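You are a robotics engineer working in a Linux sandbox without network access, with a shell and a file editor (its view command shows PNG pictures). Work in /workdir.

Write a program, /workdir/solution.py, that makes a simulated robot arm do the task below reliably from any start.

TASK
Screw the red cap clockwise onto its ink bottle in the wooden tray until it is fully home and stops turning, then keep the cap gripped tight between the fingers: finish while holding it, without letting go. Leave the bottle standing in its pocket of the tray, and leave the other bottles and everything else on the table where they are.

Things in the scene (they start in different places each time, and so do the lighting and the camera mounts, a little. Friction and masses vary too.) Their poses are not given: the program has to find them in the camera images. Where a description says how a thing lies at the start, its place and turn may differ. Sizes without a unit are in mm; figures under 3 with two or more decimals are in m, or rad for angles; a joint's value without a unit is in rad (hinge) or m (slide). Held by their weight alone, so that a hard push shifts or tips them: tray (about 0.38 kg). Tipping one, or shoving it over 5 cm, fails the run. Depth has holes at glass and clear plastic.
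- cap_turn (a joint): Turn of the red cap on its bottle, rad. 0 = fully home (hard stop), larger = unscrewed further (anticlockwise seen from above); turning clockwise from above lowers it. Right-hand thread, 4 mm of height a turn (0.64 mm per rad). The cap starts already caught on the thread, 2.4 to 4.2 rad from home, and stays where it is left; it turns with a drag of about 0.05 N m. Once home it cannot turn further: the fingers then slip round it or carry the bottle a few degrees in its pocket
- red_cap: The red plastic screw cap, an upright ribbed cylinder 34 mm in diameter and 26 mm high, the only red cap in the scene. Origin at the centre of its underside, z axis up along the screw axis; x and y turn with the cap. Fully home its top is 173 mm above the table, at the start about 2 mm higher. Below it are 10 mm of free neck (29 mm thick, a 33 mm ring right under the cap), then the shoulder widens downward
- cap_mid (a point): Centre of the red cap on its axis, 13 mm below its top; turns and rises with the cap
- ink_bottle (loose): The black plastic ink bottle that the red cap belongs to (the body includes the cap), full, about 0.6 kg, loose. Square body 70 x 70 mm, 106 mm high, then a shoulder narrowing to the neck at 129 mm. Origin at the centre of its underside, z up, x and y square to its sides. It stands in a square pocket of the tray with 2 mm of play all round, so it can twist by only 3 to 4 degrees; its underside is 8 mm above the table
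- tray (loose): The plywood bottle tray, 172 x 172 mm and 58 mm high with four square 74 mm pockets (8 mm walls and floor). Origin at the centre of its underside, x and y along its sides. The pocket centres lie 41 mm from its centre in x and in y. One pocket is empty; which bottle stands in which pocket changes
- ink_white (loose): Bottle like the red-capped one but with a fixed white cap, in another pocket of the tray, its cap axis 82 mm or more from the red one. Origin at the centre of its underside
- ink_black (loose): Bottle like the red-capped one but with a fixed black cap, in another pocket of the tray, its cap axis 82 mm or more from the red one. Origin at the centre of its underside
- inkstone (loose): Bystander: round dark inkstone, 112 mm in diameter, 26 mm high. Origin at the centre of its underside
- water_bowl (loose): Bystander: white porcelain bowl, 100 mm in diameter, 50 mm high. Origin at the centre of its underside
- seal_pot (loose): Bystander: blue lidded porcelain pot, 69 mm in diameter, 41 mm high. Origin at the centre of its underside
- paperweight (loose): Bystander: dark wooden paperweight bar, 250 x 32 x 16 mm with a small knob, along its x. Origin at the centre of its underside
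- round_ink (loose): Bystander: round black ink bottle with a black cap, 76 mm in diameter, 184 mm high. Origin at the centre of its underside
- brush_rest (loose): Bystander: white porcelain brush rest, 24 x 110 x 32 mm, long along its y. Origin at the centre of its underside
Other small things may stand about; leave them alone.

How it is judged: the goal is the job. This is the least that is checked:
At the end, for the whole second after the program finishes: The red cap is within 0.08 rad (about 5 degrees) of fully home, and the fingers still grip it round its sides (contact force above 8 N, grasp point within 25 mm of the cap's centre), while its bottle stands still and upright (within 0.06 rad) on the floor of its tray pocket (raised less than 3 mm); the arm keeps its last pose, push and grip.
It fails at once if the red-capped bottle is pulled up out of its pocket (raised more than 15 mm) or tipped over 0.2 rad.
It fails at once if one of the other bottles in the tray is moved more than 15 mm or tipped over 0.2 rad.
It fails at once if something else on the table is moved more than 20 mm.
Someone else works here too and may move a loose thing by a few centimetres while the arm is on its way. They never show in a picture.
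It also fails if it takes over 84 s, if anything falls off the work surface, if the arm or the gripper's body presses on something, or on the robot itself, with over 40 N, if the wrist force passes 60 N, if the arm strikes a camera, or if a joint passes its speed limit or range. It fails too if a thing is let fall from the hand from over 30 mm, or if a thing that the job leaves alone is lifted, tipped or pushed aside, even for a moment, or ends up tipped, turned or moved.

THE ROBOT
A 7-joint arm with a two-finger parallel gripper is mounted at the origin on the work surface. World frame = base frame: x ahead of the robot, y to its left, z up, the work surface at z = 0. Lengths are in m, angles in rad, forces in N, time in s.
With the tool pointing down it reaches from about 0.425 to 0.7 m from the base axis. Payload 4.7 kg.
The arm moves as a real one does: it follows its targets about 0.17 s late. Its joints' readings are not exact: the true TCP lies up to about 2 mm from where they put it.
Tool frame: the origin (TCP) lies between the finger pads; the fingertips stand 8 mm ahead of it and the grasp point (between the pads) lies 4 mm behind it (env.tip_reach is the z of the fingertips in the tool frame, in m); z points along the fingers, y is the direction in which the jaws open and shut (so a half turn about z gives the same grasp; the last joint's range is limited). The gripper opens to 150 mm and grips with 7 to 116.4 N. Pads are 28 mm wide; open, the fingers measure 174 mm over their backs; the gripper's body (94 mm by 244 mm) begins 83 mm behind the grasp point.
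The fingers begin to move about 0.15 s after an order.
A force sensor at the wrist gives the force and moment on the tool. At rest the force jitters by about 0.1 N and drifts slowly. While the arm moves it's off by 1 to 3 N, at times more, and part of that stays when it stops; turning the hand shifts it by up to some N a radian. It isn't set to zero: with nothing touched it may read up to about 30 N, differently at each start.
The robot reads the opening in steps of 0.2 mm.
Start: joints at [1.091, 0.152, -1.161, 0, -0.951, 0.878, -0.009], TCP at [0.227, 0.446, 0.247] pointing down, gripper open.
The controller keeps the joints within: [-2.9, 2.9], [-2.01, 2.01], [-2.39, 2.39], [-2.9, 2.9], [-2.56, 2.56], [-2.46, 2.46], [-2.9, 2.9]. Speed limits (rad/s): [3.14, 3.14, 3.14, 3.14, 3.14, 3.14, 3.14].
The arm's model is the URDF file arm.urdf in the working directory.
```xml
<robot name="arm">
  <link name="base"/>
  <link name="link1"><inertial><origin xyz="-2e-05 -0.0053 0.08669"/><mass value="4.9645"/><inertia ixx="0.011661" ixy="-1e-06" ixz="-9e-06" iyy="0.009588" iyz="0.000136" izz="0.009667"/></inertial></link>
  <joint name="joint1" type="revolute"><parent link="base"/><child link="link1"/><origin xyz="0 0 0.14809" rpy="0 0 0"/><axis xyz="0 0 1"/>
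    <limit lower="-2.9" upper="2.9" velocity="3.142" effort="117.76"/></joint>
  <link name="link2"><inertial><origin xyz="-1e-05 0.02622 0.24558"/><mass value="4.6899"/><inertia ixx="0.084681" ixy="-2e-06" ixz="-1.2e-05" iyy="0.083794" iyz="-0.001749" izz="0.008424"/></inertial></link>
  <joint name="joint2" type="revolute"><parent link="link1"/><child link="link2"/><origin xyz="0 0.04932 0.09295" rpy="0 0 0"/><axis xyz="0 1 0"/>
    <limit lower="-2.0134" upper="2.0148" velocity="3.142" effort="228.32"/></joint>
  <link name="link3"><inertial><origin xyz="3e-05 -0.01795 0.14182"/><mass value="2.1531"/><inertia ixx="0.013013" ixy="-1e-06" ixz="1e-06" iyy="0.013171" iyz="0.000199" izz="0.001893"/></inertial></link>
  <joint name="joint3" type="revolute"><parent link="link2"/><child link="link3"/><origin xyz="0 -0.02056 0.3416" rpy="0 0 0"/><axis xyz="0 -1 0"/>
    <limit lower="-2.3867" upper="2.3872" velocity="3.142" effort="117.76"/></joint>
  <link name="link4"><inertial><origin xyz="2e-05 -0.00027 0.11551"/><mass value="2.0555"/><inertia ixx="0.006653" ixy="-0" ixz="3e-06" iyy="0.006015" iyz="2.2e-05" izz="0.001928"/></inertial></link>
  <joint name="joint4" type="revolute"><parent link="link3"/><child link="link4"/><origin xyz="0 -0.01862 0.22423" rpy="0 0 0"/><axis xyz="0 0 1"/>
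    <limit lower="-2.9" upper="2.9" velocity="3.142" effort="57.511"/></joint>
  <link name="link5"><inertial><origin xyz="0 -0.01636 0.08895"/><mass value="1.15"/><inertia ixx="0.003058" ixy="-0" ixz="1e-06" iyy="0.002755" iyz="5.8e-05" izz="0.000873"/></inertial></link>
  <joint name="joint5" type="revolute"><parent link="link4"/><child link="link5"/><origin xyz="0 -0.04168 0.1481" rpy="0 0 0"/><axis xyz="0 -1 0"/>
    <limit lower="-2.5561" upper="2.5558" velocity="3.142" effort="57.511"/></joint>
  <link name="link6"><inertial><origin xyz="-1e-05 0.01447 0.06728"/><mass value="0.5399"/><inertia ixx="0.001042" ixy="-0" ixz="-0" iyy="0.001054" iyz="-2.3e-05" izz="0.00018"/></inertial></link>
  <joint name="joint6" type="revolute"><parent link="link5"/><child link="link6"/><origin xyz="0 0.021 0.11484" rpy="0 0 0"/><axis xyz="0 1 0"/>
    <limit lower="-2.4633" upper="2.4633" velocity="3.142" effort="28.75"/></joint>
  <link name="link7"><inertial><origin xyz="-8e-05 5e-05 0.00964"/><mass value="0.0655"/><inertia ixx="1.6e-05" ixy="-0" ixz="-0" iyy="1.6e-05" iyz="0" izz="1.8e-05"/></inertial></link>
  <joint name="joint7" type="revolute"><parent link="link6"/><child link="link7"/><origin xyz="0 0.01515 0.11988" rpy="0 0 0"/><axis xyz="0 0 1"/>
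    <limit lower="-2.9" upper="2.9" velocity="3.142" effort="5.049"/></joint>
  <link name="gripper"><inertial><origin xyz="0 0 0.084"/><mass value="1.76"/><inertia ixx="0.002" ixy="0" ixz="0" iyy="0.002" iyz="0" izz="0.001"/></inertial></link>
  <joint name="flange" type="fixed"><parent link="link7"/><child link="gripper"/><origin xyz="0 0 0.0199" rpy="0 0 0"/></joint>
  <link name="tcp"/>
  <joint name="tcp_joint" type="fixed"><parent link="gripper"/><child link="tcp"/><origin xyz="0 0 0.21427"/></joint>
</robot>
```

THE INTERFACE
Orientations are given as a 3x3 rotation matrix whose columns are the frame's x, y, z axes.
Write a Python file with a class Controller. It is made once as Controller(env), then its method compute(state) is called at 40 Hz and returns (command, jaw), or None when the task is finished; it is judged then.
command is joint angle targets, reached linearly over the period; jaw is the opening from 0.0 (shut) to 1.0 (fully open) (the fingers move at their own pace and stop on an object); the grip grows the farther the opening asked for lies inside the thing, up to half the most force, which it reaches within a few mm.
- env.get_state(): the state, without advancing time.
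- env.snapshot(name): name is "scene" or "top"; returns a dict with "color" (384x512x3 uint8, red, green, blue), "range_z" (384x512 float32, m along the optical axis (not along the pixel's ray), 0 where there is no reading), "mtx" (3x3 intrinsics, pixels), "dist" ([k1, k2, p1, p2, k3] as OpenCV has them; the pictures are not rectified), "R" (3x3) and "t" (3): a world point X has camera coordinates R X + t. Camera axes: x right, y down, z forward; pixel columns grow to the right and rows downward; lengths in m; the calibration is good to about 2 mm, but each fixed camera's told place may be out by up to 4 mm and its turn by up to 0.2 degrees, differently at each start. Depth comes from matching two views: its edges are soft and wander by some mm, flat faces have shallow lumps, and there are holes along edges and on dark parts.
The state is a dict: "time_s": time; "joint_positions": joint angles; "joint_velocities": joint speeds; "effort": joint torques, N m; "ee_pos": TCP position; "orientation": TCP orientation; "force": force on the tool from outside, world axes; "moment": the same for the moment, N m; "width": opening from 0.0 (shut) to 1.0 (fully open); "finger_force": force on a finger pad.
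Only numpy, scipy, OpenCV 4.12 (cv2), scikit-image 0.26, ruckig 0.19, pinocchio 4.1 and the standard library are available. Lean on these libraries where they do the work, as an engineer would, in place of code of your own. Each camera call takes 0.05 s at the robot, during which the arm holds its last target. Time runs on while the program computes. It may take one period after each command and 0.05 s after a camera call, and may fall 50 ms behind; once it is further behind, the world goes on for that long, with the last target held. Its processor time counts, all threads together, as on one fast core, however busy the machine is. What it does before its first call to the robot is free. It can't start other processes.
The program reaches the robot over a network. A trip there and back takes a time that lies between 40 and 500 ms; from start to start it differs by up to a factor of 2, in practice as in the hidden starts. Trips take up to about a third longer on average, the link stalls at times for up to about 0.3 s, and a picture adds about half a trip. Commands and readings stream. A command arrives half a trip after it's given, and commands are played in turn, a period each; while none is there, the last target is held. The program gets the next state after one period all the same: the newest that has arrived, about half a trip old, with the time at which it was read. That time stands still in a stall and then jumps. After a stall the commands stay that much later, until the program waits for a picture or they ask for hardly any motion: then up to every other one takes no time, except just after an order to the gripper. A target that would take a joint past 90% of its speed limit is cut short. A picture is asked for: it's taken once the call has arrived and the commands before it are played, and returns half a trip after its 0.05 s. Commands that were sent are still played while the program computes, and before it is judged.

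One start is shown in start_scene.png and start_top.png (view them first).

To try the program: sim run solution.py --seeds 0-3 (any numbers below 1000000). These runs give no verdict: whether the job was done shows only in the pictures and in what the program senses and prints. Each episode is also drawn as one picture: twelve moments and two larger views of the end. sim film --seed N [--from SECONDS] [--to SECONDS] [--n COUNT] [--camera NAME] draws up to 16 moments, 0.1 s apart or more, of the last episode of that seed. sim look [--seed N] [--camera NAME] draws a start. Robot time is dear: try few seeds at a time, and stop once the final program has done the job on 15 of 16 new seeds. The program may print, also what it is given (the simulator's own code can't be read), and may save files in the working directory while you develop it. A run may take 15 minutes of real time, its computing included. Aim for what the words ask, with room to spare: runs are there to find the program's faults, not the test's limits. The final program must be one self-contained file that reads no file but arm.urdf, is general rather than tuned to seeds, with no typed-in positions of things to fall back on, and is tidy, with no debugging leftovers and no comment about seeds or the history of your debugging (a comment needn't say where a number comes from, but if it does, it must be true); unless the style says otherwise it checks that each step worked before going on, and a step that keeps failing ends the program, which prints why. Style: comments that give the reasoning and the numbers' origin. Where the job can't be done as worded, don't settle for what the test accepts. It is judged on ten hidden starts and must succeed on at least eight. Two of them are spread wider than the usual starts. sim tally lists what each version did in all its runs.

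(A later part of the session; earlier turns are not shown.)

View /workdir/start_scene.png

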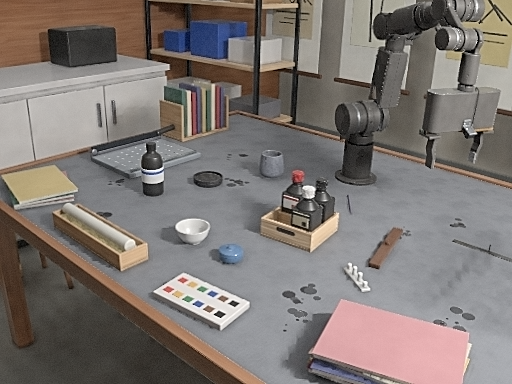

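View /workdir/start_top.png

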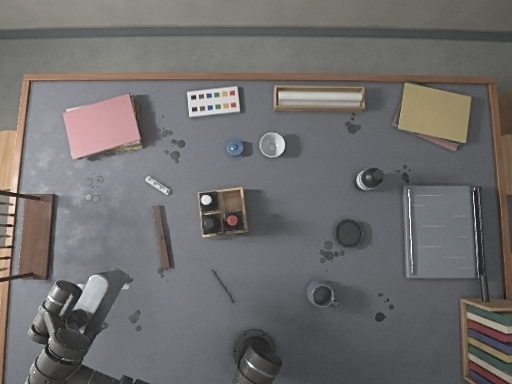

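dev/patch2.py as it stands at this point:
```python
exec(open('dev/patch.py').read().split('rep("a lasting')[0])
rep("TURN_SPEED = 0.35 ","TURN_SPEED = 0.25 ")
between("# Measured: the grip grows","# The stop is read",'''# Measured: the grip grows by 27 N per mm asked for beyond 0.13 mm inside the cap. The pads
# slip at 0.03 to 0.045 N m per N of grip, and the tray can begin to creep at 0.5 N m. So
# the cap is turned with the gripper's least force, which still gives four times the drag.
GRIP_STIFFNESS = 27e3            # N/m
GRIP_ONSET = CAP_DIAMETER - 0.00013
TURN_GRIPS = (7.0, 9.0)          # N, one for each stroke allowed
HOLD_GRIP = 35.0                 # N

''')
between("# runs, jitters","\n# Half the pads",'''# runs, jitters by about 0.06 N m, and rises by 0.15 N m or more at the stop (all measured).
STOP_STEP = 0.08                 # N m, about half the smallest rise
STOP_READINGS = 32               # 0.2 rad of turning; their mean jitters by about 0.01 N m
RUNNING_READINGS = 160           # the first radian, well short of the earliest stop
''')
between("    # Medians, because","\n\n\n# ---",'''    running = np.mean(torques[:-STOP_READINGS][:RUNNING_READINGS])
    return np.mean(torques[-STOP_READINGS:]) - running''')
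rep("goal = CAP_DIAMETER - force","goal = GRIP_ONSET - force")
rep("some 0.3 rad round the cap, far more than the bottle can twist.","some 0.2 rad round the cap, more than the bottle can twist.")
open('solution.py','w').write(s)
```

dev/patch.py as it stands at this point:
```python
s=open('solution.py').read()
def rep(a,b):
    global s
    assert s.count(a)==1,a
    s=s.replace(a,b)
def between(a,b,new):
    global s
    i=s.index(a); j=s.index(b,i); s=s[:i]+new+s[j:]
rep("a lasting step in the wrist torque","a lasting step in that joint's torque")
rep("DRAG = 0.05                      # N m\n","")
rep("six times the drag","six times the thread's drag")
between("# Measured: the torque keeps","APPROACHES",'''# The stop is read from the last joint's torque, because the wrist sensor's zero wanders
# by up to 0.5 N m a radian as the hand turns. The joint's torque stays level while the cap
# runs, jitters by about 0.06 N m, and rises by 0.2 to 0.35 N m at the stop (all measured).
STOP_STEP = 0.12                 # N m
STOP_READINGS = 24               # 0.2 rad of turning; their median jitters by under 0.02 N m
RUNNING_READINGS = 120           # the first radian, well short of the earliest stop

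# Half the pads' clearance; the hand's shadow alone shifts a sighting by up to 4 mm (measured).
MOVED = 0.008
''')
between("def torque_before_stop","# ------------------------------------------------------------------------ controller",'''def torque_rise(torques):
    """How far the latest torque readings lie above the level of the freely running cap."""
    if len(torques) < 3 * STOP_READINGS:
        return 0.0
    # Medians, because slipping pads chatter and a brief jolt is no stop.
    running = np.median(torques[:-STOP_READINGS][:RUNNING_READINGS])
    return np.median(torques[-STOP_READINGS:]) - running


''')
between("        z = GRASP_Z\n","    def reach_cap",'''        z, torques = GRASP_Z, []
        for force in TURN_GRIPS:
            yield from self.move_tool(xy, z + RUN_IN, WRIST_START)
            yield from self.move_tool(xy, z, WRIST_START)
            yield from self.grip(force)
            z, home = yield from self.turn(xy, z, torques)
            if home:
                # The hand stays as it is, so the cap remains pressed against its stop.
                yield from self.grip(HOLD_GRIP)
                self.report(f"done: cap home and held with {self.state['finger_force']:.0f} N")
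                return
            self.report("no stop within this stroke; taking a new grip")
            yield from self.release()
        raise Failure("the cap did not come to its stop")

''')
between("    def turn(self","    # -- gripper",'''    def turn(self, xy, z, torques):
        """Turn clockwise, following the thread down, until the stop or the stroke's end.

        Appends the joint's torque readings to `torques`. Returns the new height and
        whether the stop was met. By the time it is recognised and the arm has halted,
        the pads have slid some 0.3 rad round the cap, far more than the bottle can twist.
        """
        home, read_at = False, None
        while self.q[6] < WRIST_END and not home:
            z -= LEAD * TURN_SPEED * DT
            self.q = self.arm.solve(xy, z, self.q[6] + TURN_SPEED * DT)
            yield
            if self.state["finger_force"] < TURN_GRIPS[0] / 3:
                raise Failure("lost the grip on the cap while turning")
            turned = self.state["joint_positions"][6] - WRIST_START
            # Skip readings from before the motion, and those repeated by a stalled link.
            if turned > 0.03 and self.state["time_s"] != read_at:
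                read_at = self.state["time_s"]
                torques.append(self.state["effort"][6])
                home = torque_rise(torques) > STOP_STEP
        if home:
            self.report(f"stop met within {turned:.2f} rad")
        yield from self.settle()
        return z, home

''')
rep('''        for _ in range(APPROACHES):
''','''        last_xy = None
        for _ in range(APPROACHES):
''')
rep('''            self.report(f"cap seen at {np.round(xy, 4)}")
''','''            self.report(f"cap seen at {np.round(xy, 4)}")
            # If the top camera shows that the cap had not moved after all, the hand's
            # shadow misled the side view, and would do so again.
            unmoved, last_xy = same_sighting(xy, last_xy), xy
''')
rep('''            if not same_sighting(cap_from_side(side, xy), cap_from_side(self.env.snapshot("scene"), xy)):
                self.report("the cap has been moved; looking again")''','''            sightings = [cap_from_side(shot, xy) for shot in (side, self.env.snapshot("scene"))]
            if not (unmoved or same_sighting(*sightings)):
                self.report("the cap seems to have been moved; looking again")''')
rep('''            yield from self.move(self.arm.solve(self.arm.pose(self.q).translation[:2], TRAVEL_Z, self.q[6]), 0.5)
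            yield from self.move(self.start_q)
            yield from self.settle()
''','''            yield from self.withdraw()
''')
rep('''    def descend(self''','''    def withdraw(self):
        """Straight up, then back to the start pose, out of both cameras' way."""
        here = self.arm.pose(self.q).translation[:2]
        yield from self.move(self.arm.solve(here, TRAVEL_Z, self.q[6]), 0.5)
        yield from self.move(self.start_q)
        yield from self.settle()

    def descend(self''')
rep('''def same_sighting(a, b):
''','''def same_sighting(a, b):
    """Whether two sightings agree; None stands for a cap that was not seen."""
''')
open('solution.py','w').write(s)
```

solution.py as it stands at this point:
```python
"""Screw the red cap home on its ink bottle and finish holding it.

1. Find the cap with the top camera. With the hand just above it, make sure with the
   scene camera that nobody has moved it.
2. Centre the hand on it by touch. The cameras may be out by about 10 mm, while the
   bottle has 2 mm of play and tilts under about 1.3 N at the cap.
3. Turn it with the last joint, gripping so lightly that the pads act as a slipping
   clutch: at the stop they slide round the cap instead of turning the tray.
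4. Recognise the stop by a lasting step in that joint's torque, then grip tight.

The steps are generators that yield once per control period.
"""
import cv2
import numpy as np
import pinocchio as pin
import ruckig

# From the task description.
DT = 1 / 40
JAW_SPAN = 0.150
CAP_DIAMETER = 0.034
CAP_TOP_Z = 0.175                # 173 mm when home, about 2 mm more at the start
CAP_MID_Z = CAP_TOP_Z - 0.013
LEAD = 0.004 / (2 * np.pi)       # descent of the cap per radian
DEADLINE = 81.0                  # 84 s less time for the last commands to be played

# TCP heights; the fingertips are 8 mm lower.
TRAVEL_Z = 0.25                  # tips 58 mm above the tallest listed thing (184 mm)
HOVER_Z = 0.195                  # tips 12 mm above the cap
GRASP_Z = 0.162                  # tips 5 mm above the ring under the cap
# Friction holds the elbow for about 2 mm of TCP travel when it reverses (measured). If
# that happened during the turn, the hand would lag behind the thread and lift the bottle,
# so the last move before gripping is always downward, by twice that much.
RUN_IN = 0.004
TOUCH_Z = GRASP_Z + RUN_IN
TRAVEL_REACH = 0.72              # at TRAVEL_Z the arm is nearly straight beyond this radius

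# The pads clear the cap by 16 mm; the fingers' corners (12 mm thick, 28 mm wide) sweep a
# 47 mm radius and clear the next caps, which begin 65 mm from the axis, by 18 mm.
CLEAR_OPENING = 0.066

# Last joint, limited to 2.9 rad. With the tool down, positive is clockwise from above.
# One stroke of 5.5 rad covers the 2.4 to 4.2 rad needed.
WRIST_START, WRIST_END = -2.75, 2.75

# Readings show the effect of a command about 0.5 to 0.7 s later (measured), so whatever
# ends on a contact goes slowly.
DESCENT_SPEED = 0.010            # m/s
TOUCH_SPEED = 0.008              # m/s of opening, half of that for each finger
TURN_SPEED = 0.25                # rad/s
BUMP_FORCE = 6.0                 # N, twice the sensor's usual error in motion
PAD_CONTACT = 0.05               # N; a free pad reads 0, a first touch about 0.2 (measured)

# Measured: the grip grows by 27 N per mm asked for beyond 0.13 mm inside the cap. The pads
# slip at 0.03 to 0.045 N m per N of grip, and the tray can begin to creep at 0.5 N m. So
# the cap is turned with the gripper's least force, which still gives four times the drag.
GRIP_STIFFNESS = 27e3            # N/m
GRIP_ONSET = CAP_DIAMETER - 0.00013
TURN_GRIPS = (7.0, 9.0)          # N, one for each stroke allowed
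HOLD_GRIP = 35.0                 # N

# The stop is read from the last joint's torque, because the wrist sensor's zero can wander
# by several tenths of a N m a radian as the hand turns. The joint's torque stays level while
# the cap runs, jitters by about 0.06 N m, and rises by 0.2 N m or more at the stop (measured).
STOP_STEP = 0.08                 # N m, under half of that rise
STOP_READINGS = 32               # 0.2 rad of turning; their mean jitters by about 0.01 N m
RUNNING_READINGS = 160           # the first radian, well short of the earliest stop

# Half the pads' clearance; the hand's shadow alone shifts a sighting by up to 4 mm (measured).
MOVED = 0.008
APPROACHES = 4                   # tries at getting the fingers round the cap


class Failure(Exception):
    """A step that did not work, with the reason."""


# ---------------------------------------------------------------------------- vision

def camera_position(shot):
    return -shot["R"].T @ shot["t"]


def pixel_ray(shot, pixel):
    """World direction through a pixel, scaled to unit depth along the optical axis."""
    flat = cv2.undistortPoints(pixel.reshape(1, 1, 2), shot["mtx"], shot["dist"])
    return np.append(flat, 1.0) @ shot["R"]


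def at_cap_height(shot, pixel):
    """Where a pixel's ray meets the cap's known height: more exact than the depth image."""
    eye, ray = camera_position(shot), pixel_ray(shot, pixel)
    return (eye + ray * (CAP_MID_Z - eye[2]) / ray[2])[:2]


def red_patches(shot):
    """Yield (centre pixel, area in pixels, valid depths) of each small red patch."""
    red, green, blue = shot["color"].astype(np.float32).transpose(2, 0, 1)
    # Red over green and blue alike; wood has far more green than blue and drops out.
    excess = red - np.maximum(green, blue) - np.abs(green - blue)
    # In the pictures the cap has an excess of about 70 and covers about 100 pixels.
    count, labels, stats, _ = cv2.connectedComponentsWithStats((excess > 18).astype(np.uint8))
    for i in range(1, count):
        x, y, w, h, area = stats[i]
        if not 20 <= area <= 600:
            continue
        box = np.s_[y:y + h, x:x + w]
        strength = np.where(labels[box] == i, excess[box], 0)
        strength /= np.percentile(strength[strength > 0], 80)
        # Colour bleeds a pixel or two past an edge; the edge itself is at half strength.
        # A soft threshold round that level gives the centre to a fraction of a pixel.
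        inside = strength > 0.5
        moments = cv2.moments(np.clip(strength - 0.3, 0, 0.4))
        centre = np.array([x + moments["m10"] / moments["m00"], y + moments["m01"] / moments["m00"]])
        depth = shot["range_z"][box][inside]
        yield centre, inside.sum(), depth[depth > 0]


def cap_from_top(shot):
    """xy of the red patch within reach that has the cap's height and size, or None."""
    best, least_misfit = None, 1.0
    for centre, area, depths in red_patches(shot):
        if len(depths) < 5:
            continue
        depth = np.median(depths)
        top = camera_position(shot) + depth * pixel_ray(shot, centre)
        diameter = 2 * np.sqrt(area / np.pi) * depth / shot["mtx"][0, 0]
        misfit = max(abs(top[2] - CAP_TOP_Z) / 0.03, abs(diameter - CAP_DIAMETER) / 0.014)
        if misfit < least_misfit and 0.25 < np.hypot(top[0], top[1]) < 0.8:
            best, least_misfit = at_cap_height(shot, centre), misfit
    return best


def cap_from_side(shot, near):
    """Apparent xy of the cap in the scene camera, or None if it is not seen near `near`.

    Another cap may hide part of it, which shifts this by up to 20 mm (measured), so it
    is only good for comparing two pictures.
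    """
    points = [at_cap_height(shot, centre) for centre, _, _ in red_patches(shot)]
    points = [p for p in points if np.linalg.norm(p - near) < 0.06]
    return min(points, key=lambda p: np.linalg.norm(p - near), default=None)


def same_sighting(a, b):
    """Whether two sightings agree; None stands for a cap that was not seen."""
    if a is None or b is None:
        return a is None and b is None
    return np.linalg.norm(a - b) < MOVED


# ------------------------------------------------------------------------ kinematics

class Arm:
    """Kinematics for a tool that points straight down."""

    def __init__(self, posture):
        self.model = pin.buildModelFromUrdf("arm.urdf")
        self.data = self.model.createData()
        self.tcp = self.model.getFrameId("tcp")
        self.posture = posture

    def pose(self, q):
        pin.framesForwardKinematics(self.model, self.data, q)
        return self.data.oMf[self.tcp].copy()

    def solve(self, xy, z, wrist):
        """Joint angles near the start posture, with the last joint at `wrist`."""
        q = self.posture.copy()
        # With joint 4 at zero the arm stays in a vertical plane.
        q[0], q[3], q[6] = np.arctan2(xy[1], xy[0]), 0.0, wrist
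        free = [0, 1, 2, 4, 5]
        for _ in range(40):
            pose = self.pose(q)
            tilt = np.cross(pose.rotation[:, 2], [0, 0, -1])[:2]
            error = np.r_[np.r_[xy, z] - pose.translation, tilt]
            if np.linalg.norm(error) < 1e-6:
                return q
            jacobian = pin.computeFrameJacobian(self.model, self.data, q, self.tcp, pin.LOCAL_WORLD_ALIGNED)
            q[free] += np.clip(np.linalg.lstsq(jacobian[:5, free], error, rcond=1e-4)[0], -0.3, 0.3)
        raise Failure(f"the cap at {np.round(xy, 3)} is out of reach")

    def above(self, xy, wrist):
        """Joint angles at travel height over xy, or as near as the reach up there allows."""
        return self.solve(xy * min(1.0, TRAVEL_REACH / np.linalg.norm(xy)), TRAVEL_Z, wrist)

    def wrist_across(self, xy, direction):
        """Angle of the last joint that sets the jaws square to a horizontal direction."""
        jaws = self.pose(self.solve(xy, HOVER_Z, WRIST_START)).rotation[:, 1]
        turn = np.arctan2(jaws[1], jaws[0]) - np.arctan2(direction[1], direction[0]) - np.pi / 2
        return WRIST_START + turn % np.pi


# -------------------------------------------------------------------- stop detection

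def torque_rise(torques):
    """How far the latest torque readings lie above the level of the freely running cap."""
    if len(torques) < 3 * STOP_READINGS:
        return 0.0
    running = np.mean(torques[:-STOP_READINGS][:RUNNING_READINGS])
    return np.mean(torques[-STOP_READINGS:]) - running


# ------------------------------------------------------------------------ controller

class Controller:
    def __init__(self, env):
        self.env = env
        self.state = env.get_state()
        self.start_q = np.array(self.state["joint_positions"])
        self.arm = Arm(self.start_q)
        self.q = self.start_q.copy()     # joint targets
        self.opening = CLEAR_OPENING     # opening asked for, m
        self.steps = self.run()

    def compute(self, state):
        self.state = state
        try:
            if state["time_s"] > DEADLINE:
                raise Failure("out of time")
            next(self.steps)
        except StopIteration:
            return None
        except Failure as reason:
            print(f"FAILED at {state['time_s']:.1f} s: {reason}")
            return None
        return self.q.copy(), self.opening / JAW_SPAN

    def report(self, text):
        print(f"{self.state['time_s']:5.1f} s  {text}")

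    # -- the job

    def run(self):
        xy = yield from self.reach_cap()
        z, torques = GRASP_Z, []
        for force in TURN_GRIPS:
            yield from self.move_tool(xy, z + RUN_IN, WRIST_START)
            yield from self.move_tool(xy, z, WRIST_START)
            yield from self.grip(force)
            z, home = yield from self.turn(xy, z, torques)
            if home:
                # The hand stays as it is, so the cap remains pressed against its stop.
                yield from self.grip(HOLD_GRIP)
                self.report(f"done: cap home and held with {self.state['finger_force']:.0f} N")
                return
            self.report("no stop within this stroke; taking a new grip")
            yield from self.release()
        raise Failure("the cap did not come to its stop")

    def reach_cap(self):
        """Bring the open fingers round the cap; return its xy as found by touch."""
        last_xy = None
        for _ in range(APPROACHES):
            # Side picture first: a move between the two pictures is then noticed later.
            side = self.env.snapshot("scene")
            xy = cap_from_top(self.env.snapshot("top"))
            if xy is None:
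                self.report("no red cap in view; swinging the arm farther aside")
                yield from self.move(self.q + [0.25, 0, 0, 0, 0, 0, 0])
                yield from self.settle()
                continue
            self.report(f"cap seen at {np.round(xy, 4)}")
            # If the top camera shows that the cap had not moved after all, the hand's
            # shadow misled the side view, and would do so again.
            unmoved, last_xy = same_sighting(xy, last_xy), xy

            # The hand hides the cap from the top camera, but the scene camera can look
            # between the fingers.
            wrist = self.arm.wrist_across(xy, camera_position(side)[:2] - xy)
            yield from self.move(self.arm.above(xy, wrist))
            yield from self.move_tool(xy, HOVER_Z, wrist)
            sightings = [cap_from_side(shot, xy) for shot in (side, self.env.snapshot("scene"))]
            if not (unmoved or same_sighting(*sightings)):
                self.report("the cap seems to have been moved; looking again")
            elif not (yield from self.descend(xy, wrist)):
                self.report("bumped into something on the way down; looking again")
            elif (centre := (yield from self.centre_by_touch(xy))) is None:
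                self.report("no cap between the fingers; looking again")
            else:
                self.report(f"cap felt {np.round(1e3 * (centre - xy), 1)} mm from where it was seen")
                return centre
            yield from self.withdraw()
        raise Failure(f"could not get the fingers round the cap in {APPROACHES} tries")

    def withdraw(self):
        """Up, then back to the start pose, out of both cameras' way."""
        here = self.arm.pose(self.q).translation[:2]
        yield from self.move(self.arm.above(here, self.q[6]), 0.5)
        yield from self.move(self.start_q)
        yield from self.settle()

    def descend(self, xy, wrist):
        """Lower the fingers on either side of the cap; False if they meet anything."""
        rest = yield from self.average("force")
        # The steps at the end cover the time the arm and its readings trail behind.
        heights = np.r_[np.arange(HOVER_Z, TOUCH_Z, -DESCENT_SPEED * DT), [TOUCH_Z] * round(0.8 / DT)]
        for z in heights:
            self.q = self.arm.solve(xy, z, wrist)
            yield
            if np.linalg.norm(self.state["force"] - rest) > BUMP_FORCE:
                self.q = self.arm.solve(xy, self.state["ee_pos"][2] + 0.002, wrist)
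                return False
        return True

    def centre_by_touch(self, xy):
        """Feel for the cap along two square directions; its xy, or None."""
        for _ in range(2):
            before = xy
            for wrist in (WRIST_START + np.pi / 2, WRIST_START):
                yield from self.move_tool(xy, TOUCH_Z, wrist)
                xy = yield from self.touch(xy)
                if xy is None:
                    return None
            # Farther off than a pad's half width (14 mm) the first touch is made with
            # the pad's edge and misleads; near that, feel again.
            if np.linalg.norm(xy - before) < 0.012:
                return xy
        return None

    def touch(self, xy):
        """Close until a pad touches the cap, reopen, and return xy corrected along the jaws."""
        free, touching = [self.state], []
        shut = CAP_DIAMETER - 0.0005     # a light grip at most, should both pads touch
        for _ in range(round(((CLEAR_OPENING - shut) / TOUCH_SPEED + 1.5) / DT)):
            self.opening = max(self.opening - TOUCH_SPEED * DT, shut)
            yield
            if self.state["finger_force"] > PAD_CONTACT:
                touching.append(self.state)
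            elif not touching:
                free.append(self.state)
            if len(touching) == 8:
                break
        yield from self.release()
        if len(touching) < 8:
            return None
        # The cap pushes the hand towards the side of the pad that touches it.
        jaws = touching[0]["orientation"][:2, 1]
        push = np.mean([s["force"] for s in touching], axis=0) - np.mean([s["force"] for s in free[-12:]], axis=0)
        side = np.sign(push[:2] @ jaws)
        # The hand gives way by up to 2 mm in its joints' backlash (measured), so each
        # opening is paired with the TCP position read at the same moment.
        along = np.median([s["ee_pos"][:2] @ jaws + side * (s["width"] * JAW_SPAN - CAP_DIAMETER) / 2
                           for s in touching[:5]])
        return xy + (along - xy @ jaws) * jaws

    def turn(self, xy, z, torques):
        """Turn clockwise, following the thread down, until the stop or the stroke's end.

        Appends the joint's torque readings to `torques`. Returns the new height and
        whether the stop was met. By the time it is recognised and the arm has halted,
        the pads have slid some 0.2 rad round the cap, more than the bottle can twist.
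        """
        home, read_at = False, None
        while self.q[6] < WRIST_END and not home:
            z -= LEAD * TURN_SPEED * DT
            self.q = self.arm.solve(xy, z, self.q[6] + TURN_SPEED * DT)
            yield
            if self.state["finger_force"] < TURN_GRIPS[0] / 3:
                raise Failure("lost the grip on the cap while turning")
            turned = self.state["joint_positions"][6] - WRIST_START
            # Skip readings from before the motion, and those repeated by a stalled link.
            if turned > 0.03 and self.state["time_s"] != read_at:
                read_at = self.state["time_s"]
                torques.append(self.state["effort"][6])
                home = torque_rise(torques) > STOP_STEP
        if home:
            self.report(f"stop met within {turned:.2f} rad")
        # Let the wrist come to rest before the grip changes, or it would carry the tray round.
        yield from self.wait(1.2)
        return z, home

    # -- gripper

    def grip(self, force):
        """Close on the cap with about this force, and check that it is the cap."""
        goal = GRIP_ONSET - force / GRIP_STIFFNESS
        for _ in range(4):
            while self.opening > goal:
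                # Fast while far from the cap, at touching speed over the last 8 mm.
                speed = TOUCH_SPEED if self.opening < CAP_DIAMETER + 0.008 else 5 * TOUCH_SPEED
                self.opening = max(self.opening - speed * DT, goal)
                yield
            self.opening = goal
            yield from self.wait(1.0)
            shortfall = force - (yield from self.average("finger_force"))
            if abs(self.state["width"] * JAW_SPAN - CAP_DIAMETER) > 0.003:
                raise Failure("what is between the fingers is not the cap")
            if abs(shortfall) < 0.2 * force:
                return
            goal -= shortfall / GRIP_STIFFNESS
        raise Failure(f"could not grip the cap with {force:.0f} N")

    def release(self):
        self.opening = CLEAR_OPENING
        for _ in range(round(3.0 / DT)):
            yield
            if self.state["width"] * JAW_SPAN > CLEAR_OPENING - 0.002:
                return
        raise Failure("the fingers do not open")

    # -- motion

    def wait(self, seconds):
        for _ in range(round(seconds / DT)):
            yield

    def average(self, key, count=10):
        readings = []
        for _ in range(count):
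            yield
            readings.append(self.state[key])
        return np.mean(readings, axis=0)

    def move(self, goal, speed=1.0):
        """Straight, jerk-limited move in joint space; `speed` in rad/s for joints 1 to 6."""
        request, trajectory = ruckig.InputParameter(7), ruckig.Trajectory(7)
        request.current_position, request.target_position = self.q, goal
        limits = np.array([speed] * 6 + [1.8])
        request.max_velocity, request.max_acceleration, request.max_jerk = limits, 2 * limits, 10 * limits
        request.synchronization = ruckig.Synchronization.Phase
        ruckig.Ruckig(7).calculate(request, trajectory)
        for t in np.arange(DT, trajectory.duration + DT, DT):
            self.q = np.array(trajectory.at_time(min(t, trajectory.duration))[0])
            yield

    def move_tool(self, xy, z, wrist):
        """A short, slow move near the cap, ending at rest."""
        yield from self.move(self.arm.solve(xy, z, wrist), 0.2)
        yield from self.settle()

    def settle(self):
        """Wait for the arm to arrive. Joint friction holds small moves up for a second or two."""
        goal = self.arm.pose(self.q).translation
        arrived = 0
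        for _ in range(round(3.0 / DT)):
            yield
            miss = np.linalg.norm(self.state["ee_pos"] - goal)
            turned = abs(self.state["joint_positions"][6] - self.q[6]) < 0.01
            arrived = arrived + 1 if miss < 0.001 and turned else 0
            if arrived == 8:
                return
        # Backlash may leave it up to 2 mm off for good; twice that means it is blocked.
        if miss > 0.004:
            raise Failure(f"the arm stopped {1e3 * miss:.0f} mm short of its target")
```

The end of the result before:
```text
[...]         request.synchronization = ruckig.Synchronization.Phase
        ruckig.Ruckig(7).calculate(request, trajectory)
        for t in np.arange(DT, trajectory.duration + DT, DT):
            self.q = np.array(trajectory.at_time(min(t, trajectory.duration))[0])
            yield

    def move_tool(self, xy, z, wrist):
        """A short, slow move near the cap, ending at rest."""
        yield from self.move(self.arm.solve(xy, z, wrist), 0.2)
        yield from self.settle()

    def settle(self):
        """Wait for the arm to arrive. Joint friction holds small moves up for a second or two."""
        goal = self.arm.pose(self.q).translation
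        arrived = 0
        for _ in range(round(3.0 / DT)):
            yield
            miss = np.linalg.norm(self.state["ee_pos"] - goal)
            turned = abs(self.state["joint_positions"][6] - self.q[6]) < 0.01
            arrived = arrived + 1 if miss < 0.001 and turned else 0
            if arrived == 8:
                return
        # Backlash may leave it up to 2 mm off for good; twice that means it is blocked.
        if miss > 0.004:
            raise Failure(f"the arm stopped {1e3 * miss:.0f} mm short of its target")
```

```bash
cd /workdir; cat > dev/patch4.py <<'E'
exec(open('dev/patch.py').read().split('rep("a lasting')[0])
rep("# Half the pads' clearance; the hand's shadow alone shifts a sighting by up to 4 mm (measured).","# Half the pads' clearance. With the hand above it, an unmoved cap seems to shift by up to\n# about 4 mm in the scene camera (measured).")
between("    Another cap may hide",'    """\n    points',"    From this low angle it can be about 20 mm out (measured), so it is only good for\n    comparing two pictures.\n")
rep("""after all, the hand's
            # shadow misled the side view, and would do so again.""","""after all, the side view
            # was misled (by the hand's shadow, say) and would be so again.""")
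open('solution.py','w').write(s)
E
python dev/patch4.py; python - <<'E'
from solution import *
import time
class E:
    def get_state(s): return {'joint_positions':[1.09,0.159,-1.1717,0.0045,-0.9564,0.8746,-0.009]}
c=Controller(E()); rng=np.random.default_rng(0); bad=0; n=0
for i in range(400):
    r,a=rng.uniform(.33,.755),rng.uniform(-.8,.8); xy=r*np.array([np.cos(a),np.sin(a)]); w=c.arm.wrist_across(xy,np.array([1.64,.93])-xy); c.q=c.start_q.copy()
    d=rng.normal(size=2)*10**rng.uniform(-6,-2.4)
    for g,sp in((c.arm.above(xy,w),1),(c.arm.solve(xy,HOVER_Z,w),.2),(c.arm.solve(xy,TOUCH_Z,w),.2),(c.arm.solve(xy,TOUCH_Z,-1.18),.2),(c.arm.solve(xy+d,TOUCH_Z,-2.75),.2),(c.arm.solve(xy+2*d,TOUCH_Z,-2.75),.2),(c.arm.solve(xy+2*d,TOUCH_Z,-2.75),.2),(c.arm.solve(xy+2*d,GRASP_Z,-2.75),.2)):
        n+=1
        try:
            for _ in c.move(g,sp): pass
            assert np.abs(c.q-g).max()<1e-6
        except Exception as e: bad+=1; print(repr(e)[:80]); c.q=g
print(n,bad)
E
sim run solution.py --seeds 100-107
```

```text
3200 0
seed 100: ran (44.58 s)
  peaks (forces smoothed over 0.04 s; joint_speed as a share of its limit): {'wrist_N': 7.4, 'joint_speed': 0.57}
  printed:
      0.0 s  cap seen at [0.6338 0.0708]
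     20.9 s  cap felt [1.5 4.1] mm from where it was seen
     40.5 s  stop met within 3.44 rad
     43.1 s  done: cap home and held with 34 N
seed 101: ran (43.91 s)
  peaks (forces smoothed over 0.04 s; joint_speed as a share of its limit): {'wrist_N': 6.73, 'joint_speed': 0.57}
  printed:
      0.0 s  cap seen at [ 0.5687 -0.0755]
     22.3 s  cap felt [-0.4 -0.8] mm from where it was seen
     39.8 s  stop met within 3.19 rad
     42.4 s  done: cap home and held with 35 N
seed 102: ran (45.72 s)
  peaks (forces smoothed over 0.04 s; joint_speed as a share of its limit): {'wrist_N': 6.96, 'joint_speed': 0.57}
  printed:
      0.0 s  cap seen at [0.5283 0.1054]
     21.6 s  cap felt [-2.6 -4.6] mm from where it was seen
     41.6 s  stop met within 3.62 rad
     44.2 s  done: cap home and held with 35 N
seed 103: ran (45.92 s)
  peaks (forces smoothed over 0.04 s; joint_speed as a share of its limit): {'wrist_N': 7.72, 'joint_speed': 0.57}
  printed:
      0.0 s  cap seen at [ 0.3932 -0.171 ]
     19.3 s  cap felt [ 0.6 -7.7] mm from where it was seen
     41.9 s  stop met within 4.16 rad
     44.5 s  done: cap home and held with 35 N
seed 104: ran (41.75 s)
  peaks (forces smoothed over 0.04 s; joint_speed as a share of its limit): {'wrist_N': 6.81, 'joint_speed': 0.57}
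  printed:
      0.0 s  cap seen at [ 0.6079 -0.0136]
     20.8 s  cap felt [ 3.6 -1.9] mm from where it was seen
     37.7 s  stop met within 3.02 rad
     40.3 s  done: cap home and held with 34 N
seed 105: ran (42.51 s)
  peaks (forces smoothed over 0.04 s; joint_speed as a share of its limit): {'wrist_N': 7.19, 'joint_speed': 0.57}
  printed:
      0.0 s  cap seen at [0.5597 0.1371]
     19.5 s  cap felt [-5.3 -7.4] mm from where it was seen
     38.5 s  stop met within 3.42 rad
     41.1 s  done: cap home and held with 34 N
seed 106: ran (45.67 s)
  peaks (forces smoothed over 0.04 s; joint_speed as a share of its limit): {'wrist_N': 6.78, 'joint_speed': 0.57}
  printed:
      0.0 s  cap seen at [ 0.5017 -0.1482]
     23.2 s  cap felt [0.8 2.5] mm from where it was seen
     41.5 s  stop met within 3.26 rad
     44.1 s  done: cap home and held with 35 N
seed 107: ran (43.44 s)
  peaks (forces smoothed over 0.04 s; joint_speed as a share of its limit): {'wrist_N': 6.86, 'joint_speed': 0.57}
  printed:
      0.0 s  cap seen at [0.4426 0.0185]
     21.5 s  cap felt [-0.2  4. ] mm from where it was seen
     39.4 s  stop met within 3.11 rad
     41.9 s  done: cap home and held with 35 N
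seed 100 drawn, picture: /workdir/pics/film_31_100.png
seed 101 drawn, picture: /workdir/pics/film_31_101.png
seed 102 drawn, picture: /workdir/pics/film_31_102.png
seed 103 drawn, picture: /workdir/pics/film_31_103.png
seed 104 drawn, picture: /workdir/pics/film_31_104.png
seed 105 drawn, picture: /workdir/pics/film_31_105.png
seed 106 drawn, picture: /workdir/pics/film_31_106.png
seed 107 drawn, picture: /workdir/pics/film_31_107.png
8 run
```

```bash
cd /workdir; sim run solution.py --seeds 108-115; python - <<'E'
import cv2,glob,numpy as np
T=[]
for s in range(100,116):
    im=cv2.imread(sorted(glob.glob(f'pics/film_*_{s}.png'))[-1])
    f=lambda a:cv2.resize(a,(320,250),interpolation=cv2.INTER_CUBIC)
    a=f(cv2.resize(im[:225,:300],(600,450),interpolation=cv2.INTER_CUBIC)[110:330,200:480]); b=f(im[675:,600:][110:330,200:480])
    cv2.putText(a,str(s),(5,20),0,.7,(0,255,255),2); T.append(np.hstack([a,b]))
for k in(0,1): cv2.imwrite(f'dev/m{k}.png',np.vstack([np.hstack(T[8*k+i:8*k+i+2]) for i in range(0,8,2)]))
E
sim tally
```

View /workdir/dev/m0.png

View /workdir/dev/m1.png

```text
seed 108: ran (47.16 s)
  peaks (forces smoothed over 0.04 s; joint_speed as a share of its limit): {'wrist_N': 6.9, 'joint_speed': 0.56}
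  printed:
      0.0 s  cap seen at [ 0.6201 -0.0115]
     22.4 s  cap felt [0.1 1.6] mm from where it was seen
     43.0 s  stop met within 3.84 rad
     45.6 s  done: cap home and held with 35 N
seed 109: ran (41.78 s)
  peaks (forces smoothed over 0.04 s; joint_speed as a share of its limit): {'wrist_N': 7.11, 'joint_speed': 0.57}
  printed:
      0.0 s  cap seen at [0.6263 0.0734]
     21.0 s  cap felt [1.8 5.2] mm from where it was seen
     37.7 s  stop met within 2.78 rad
     40.3 s  done: cap home and held with 34 N
seed 110: ran (44.36 s)
  peaks (forces smoothed over 0.04 s; joint_speed as a share of its limit): {'wrist_N': 7.4, 'joint_speed': 0.57}
  printed:
      0.0 s  cap seen at [0.6917 0.1023]
     19.7 s  cap felt [ 8.6 -0.6] mm from where it was seen
     40.3 s  stop met within 3.83 rad
     42.9 s  done: cap home and held with 34 N
seed 111: ran (45.98 s)
  peaks (forces smoothed over 0.04 s; joint_speed as a share of its limit): {'wrist_N': 6.31, 'joint_speed': 0.57}
  printed:
      0.0 s  cap seen at [ 0.422 -0.226]
     21.3 s  cap felt [1.8 4.1] mm from where it was seen
     41.9 s  stop met within 3.63 rad
     44.5 s  done: cap home and held with 35 N
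seed 112: ran (47.94 s)
  peaks (forces smoothed over 0.04 s; joint_speed as a share of its limit): {'wrist_N': 6.84, 'joint_speed': 0.57}
  printed:
      0.0 s  cap seen at [0.543  0.1525]
     21.0 s  cap felt [-0.2 -4.9] mm from where it was seen
     43.9 s  stop met within 4.28 rad
     46.5 s  done: cap home and held with 35 N
seed 113: ran (47.42 s)
  peaks (forces smoothed over 0.04 s; joint_speed as a share of its limit): {'wrist_N': 12.52, 'joint_speed': 0.57}
  printed:
      0.0 s  cap seen at [ 0.4813 -0.2694]
     21.7 s  cap felt [-2.7 -2.9] mm from where it was seen
     43.3 s  stop met within 3.97 rad
     45.9 s  done: cap home and held with 35 N
seed 114: ran (47.58 s)
  peaks (forces smoothed over 0.04 s; joint_speed as a share of its limit): {'wrist_N': 6.61, 'joint_speed': 0.57}
  printed:
      0.0 s  cap seen at [ 0.5552 -0.0192]
     20.7 s  cap felt [2.5 4.5] mm from where it was seen
     43.5 s  stop met within 4.24 rad
     46.0 s  done: cap home and held with 35 N
seed 115: ran (46.89 s)
  peaks (forces smoothed over 0.04 s; joint_speed as a share of its limit): {'wrist_N': 7.1, 'joint_speed': 0.57}
  printed:
      0.0 s  cap seen at [0.6174 0.0403]
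     21.2 s  cap felt [-0.9 -1.8] mm from where it was seen
     42.8 s  stop met within 4.09 rad
     45.4 s  done: cap home and held with 35 N
seed 108 drawn, picture: /workdir/pics/film_39_108.png
seed 109 drawn, picture: /workdir/pics/film_39_109.png
seed 110 drawn, picture: /workdir/pics/film_39_110.png
seed 111 drawn, picture: /workdir/pics/film_39_111.png
seed 112 drawn, picture: /workdir/pics/film_39_112.png
seed 113 drawn, picture: /workdir/pics/film_39_113.png
seed 114 drawn, picture: /workdir/pics/film_39_114.png
seed 115 drawn, picture: /workdir/pics/film_39_115.png
8 run
version 1, dev/grab.py: 4 runs, on seeds 0-3; peak wrist force 4 N, highest fall 0 mm, largest shift of a thing to be left alone 0 mm
version 2, dev/exp1.py: 1 runs, on seeds 0; peak wrist force 4 N, highest fall 0 mm, largest shift of a thing to be left alone 0 mm
version 3, dev/exp1.py: 1 runs, on seeds 0; peak wrist force 6 N, highest fall 0 mm, largest shift of a thing to be left alone 0 mm
version 4, dev/w.py: 4 runs, on seeds 1-4; peak wrist force 8 N, highest fall 0 mm, largest shift of a thing to be left alone 0 mm
version 5, dev/w.py: 6 runs, on seeds 4-9; peak wrist force 8 N, highest fall 0 mm, largest shift of a thing to be left alone 0 mm
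version 6, dev/f.py: 2 runs, on seeds 10-11; peak wrist force 12 N, highest fall 0 mm, largest shift of a thing to be left alone 3 mm
version 7, dev/w.py: 5 runs, on seeds 8,11-14; peak wrist force 8 N, highest fall 0 mm, largest shift of a thing to be left alone 0 mm
version 8, solution.py as it stands: 16 runs, on seeds 100-115; peak wrist force 12 N, highest fall 0 mm, largest shift of a thing to be left alone 0 mm
```

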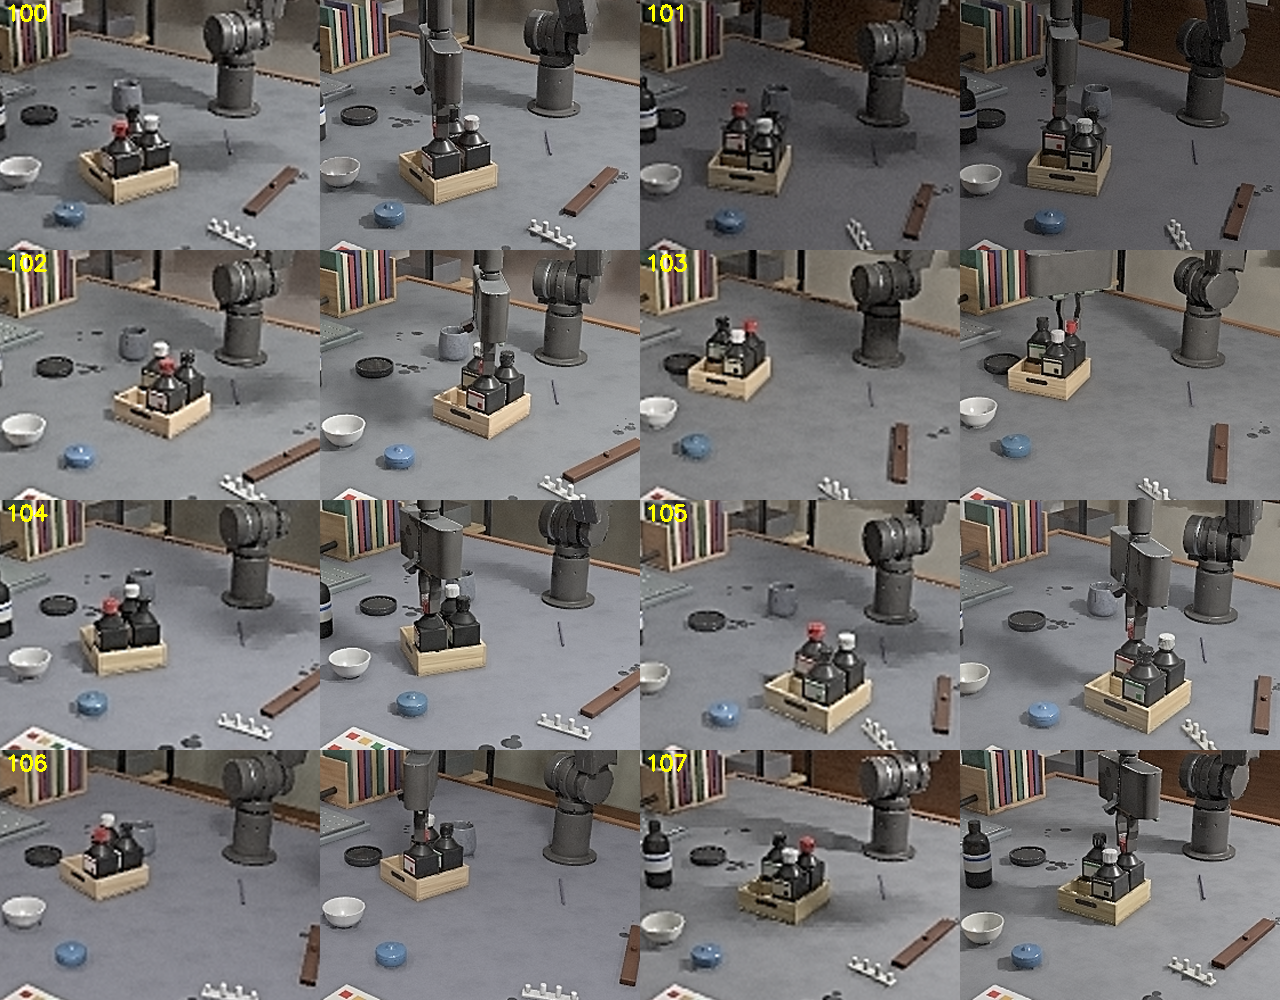

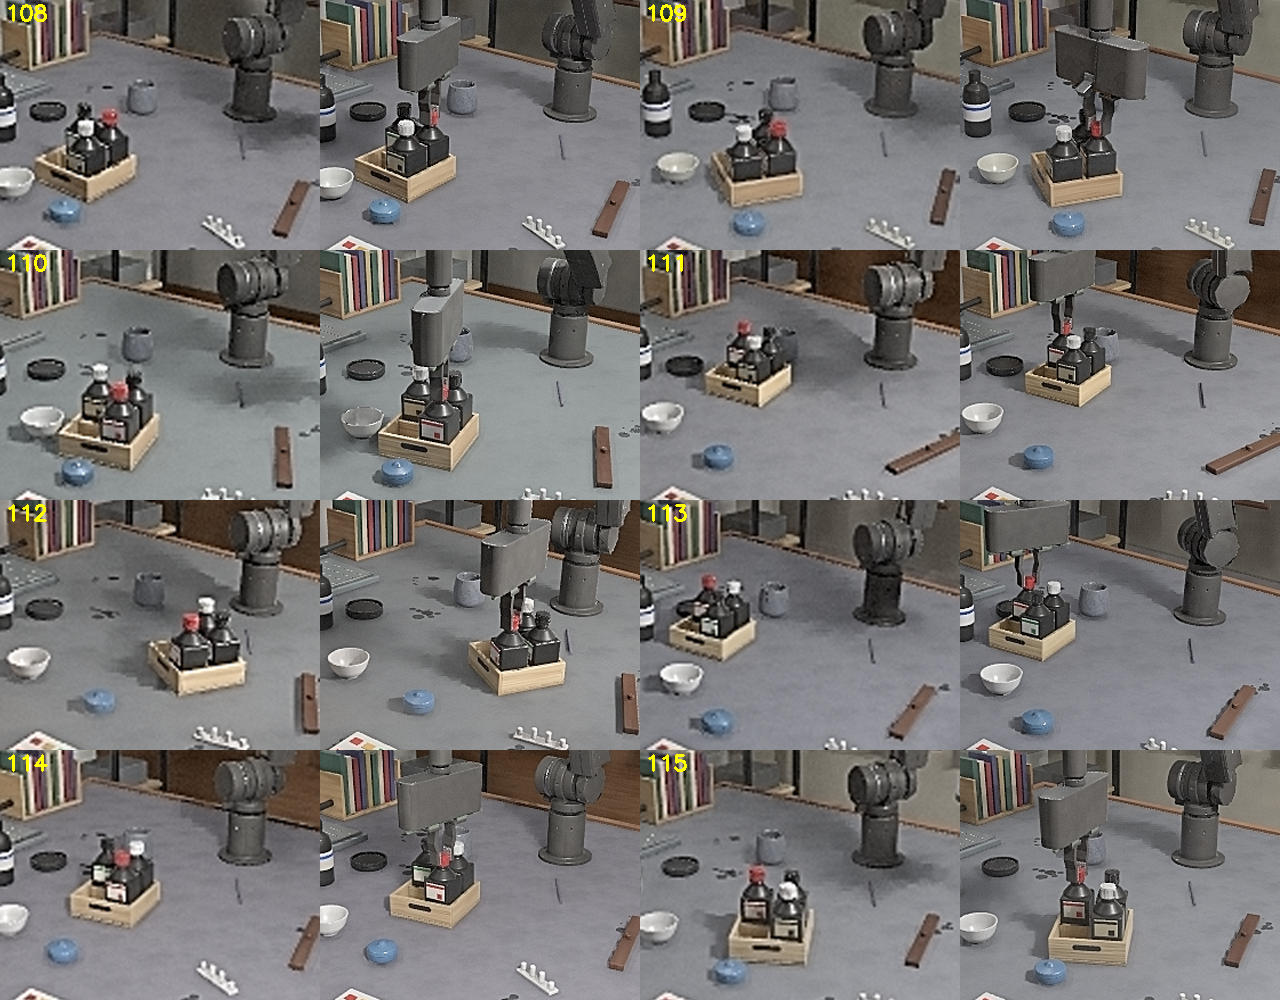

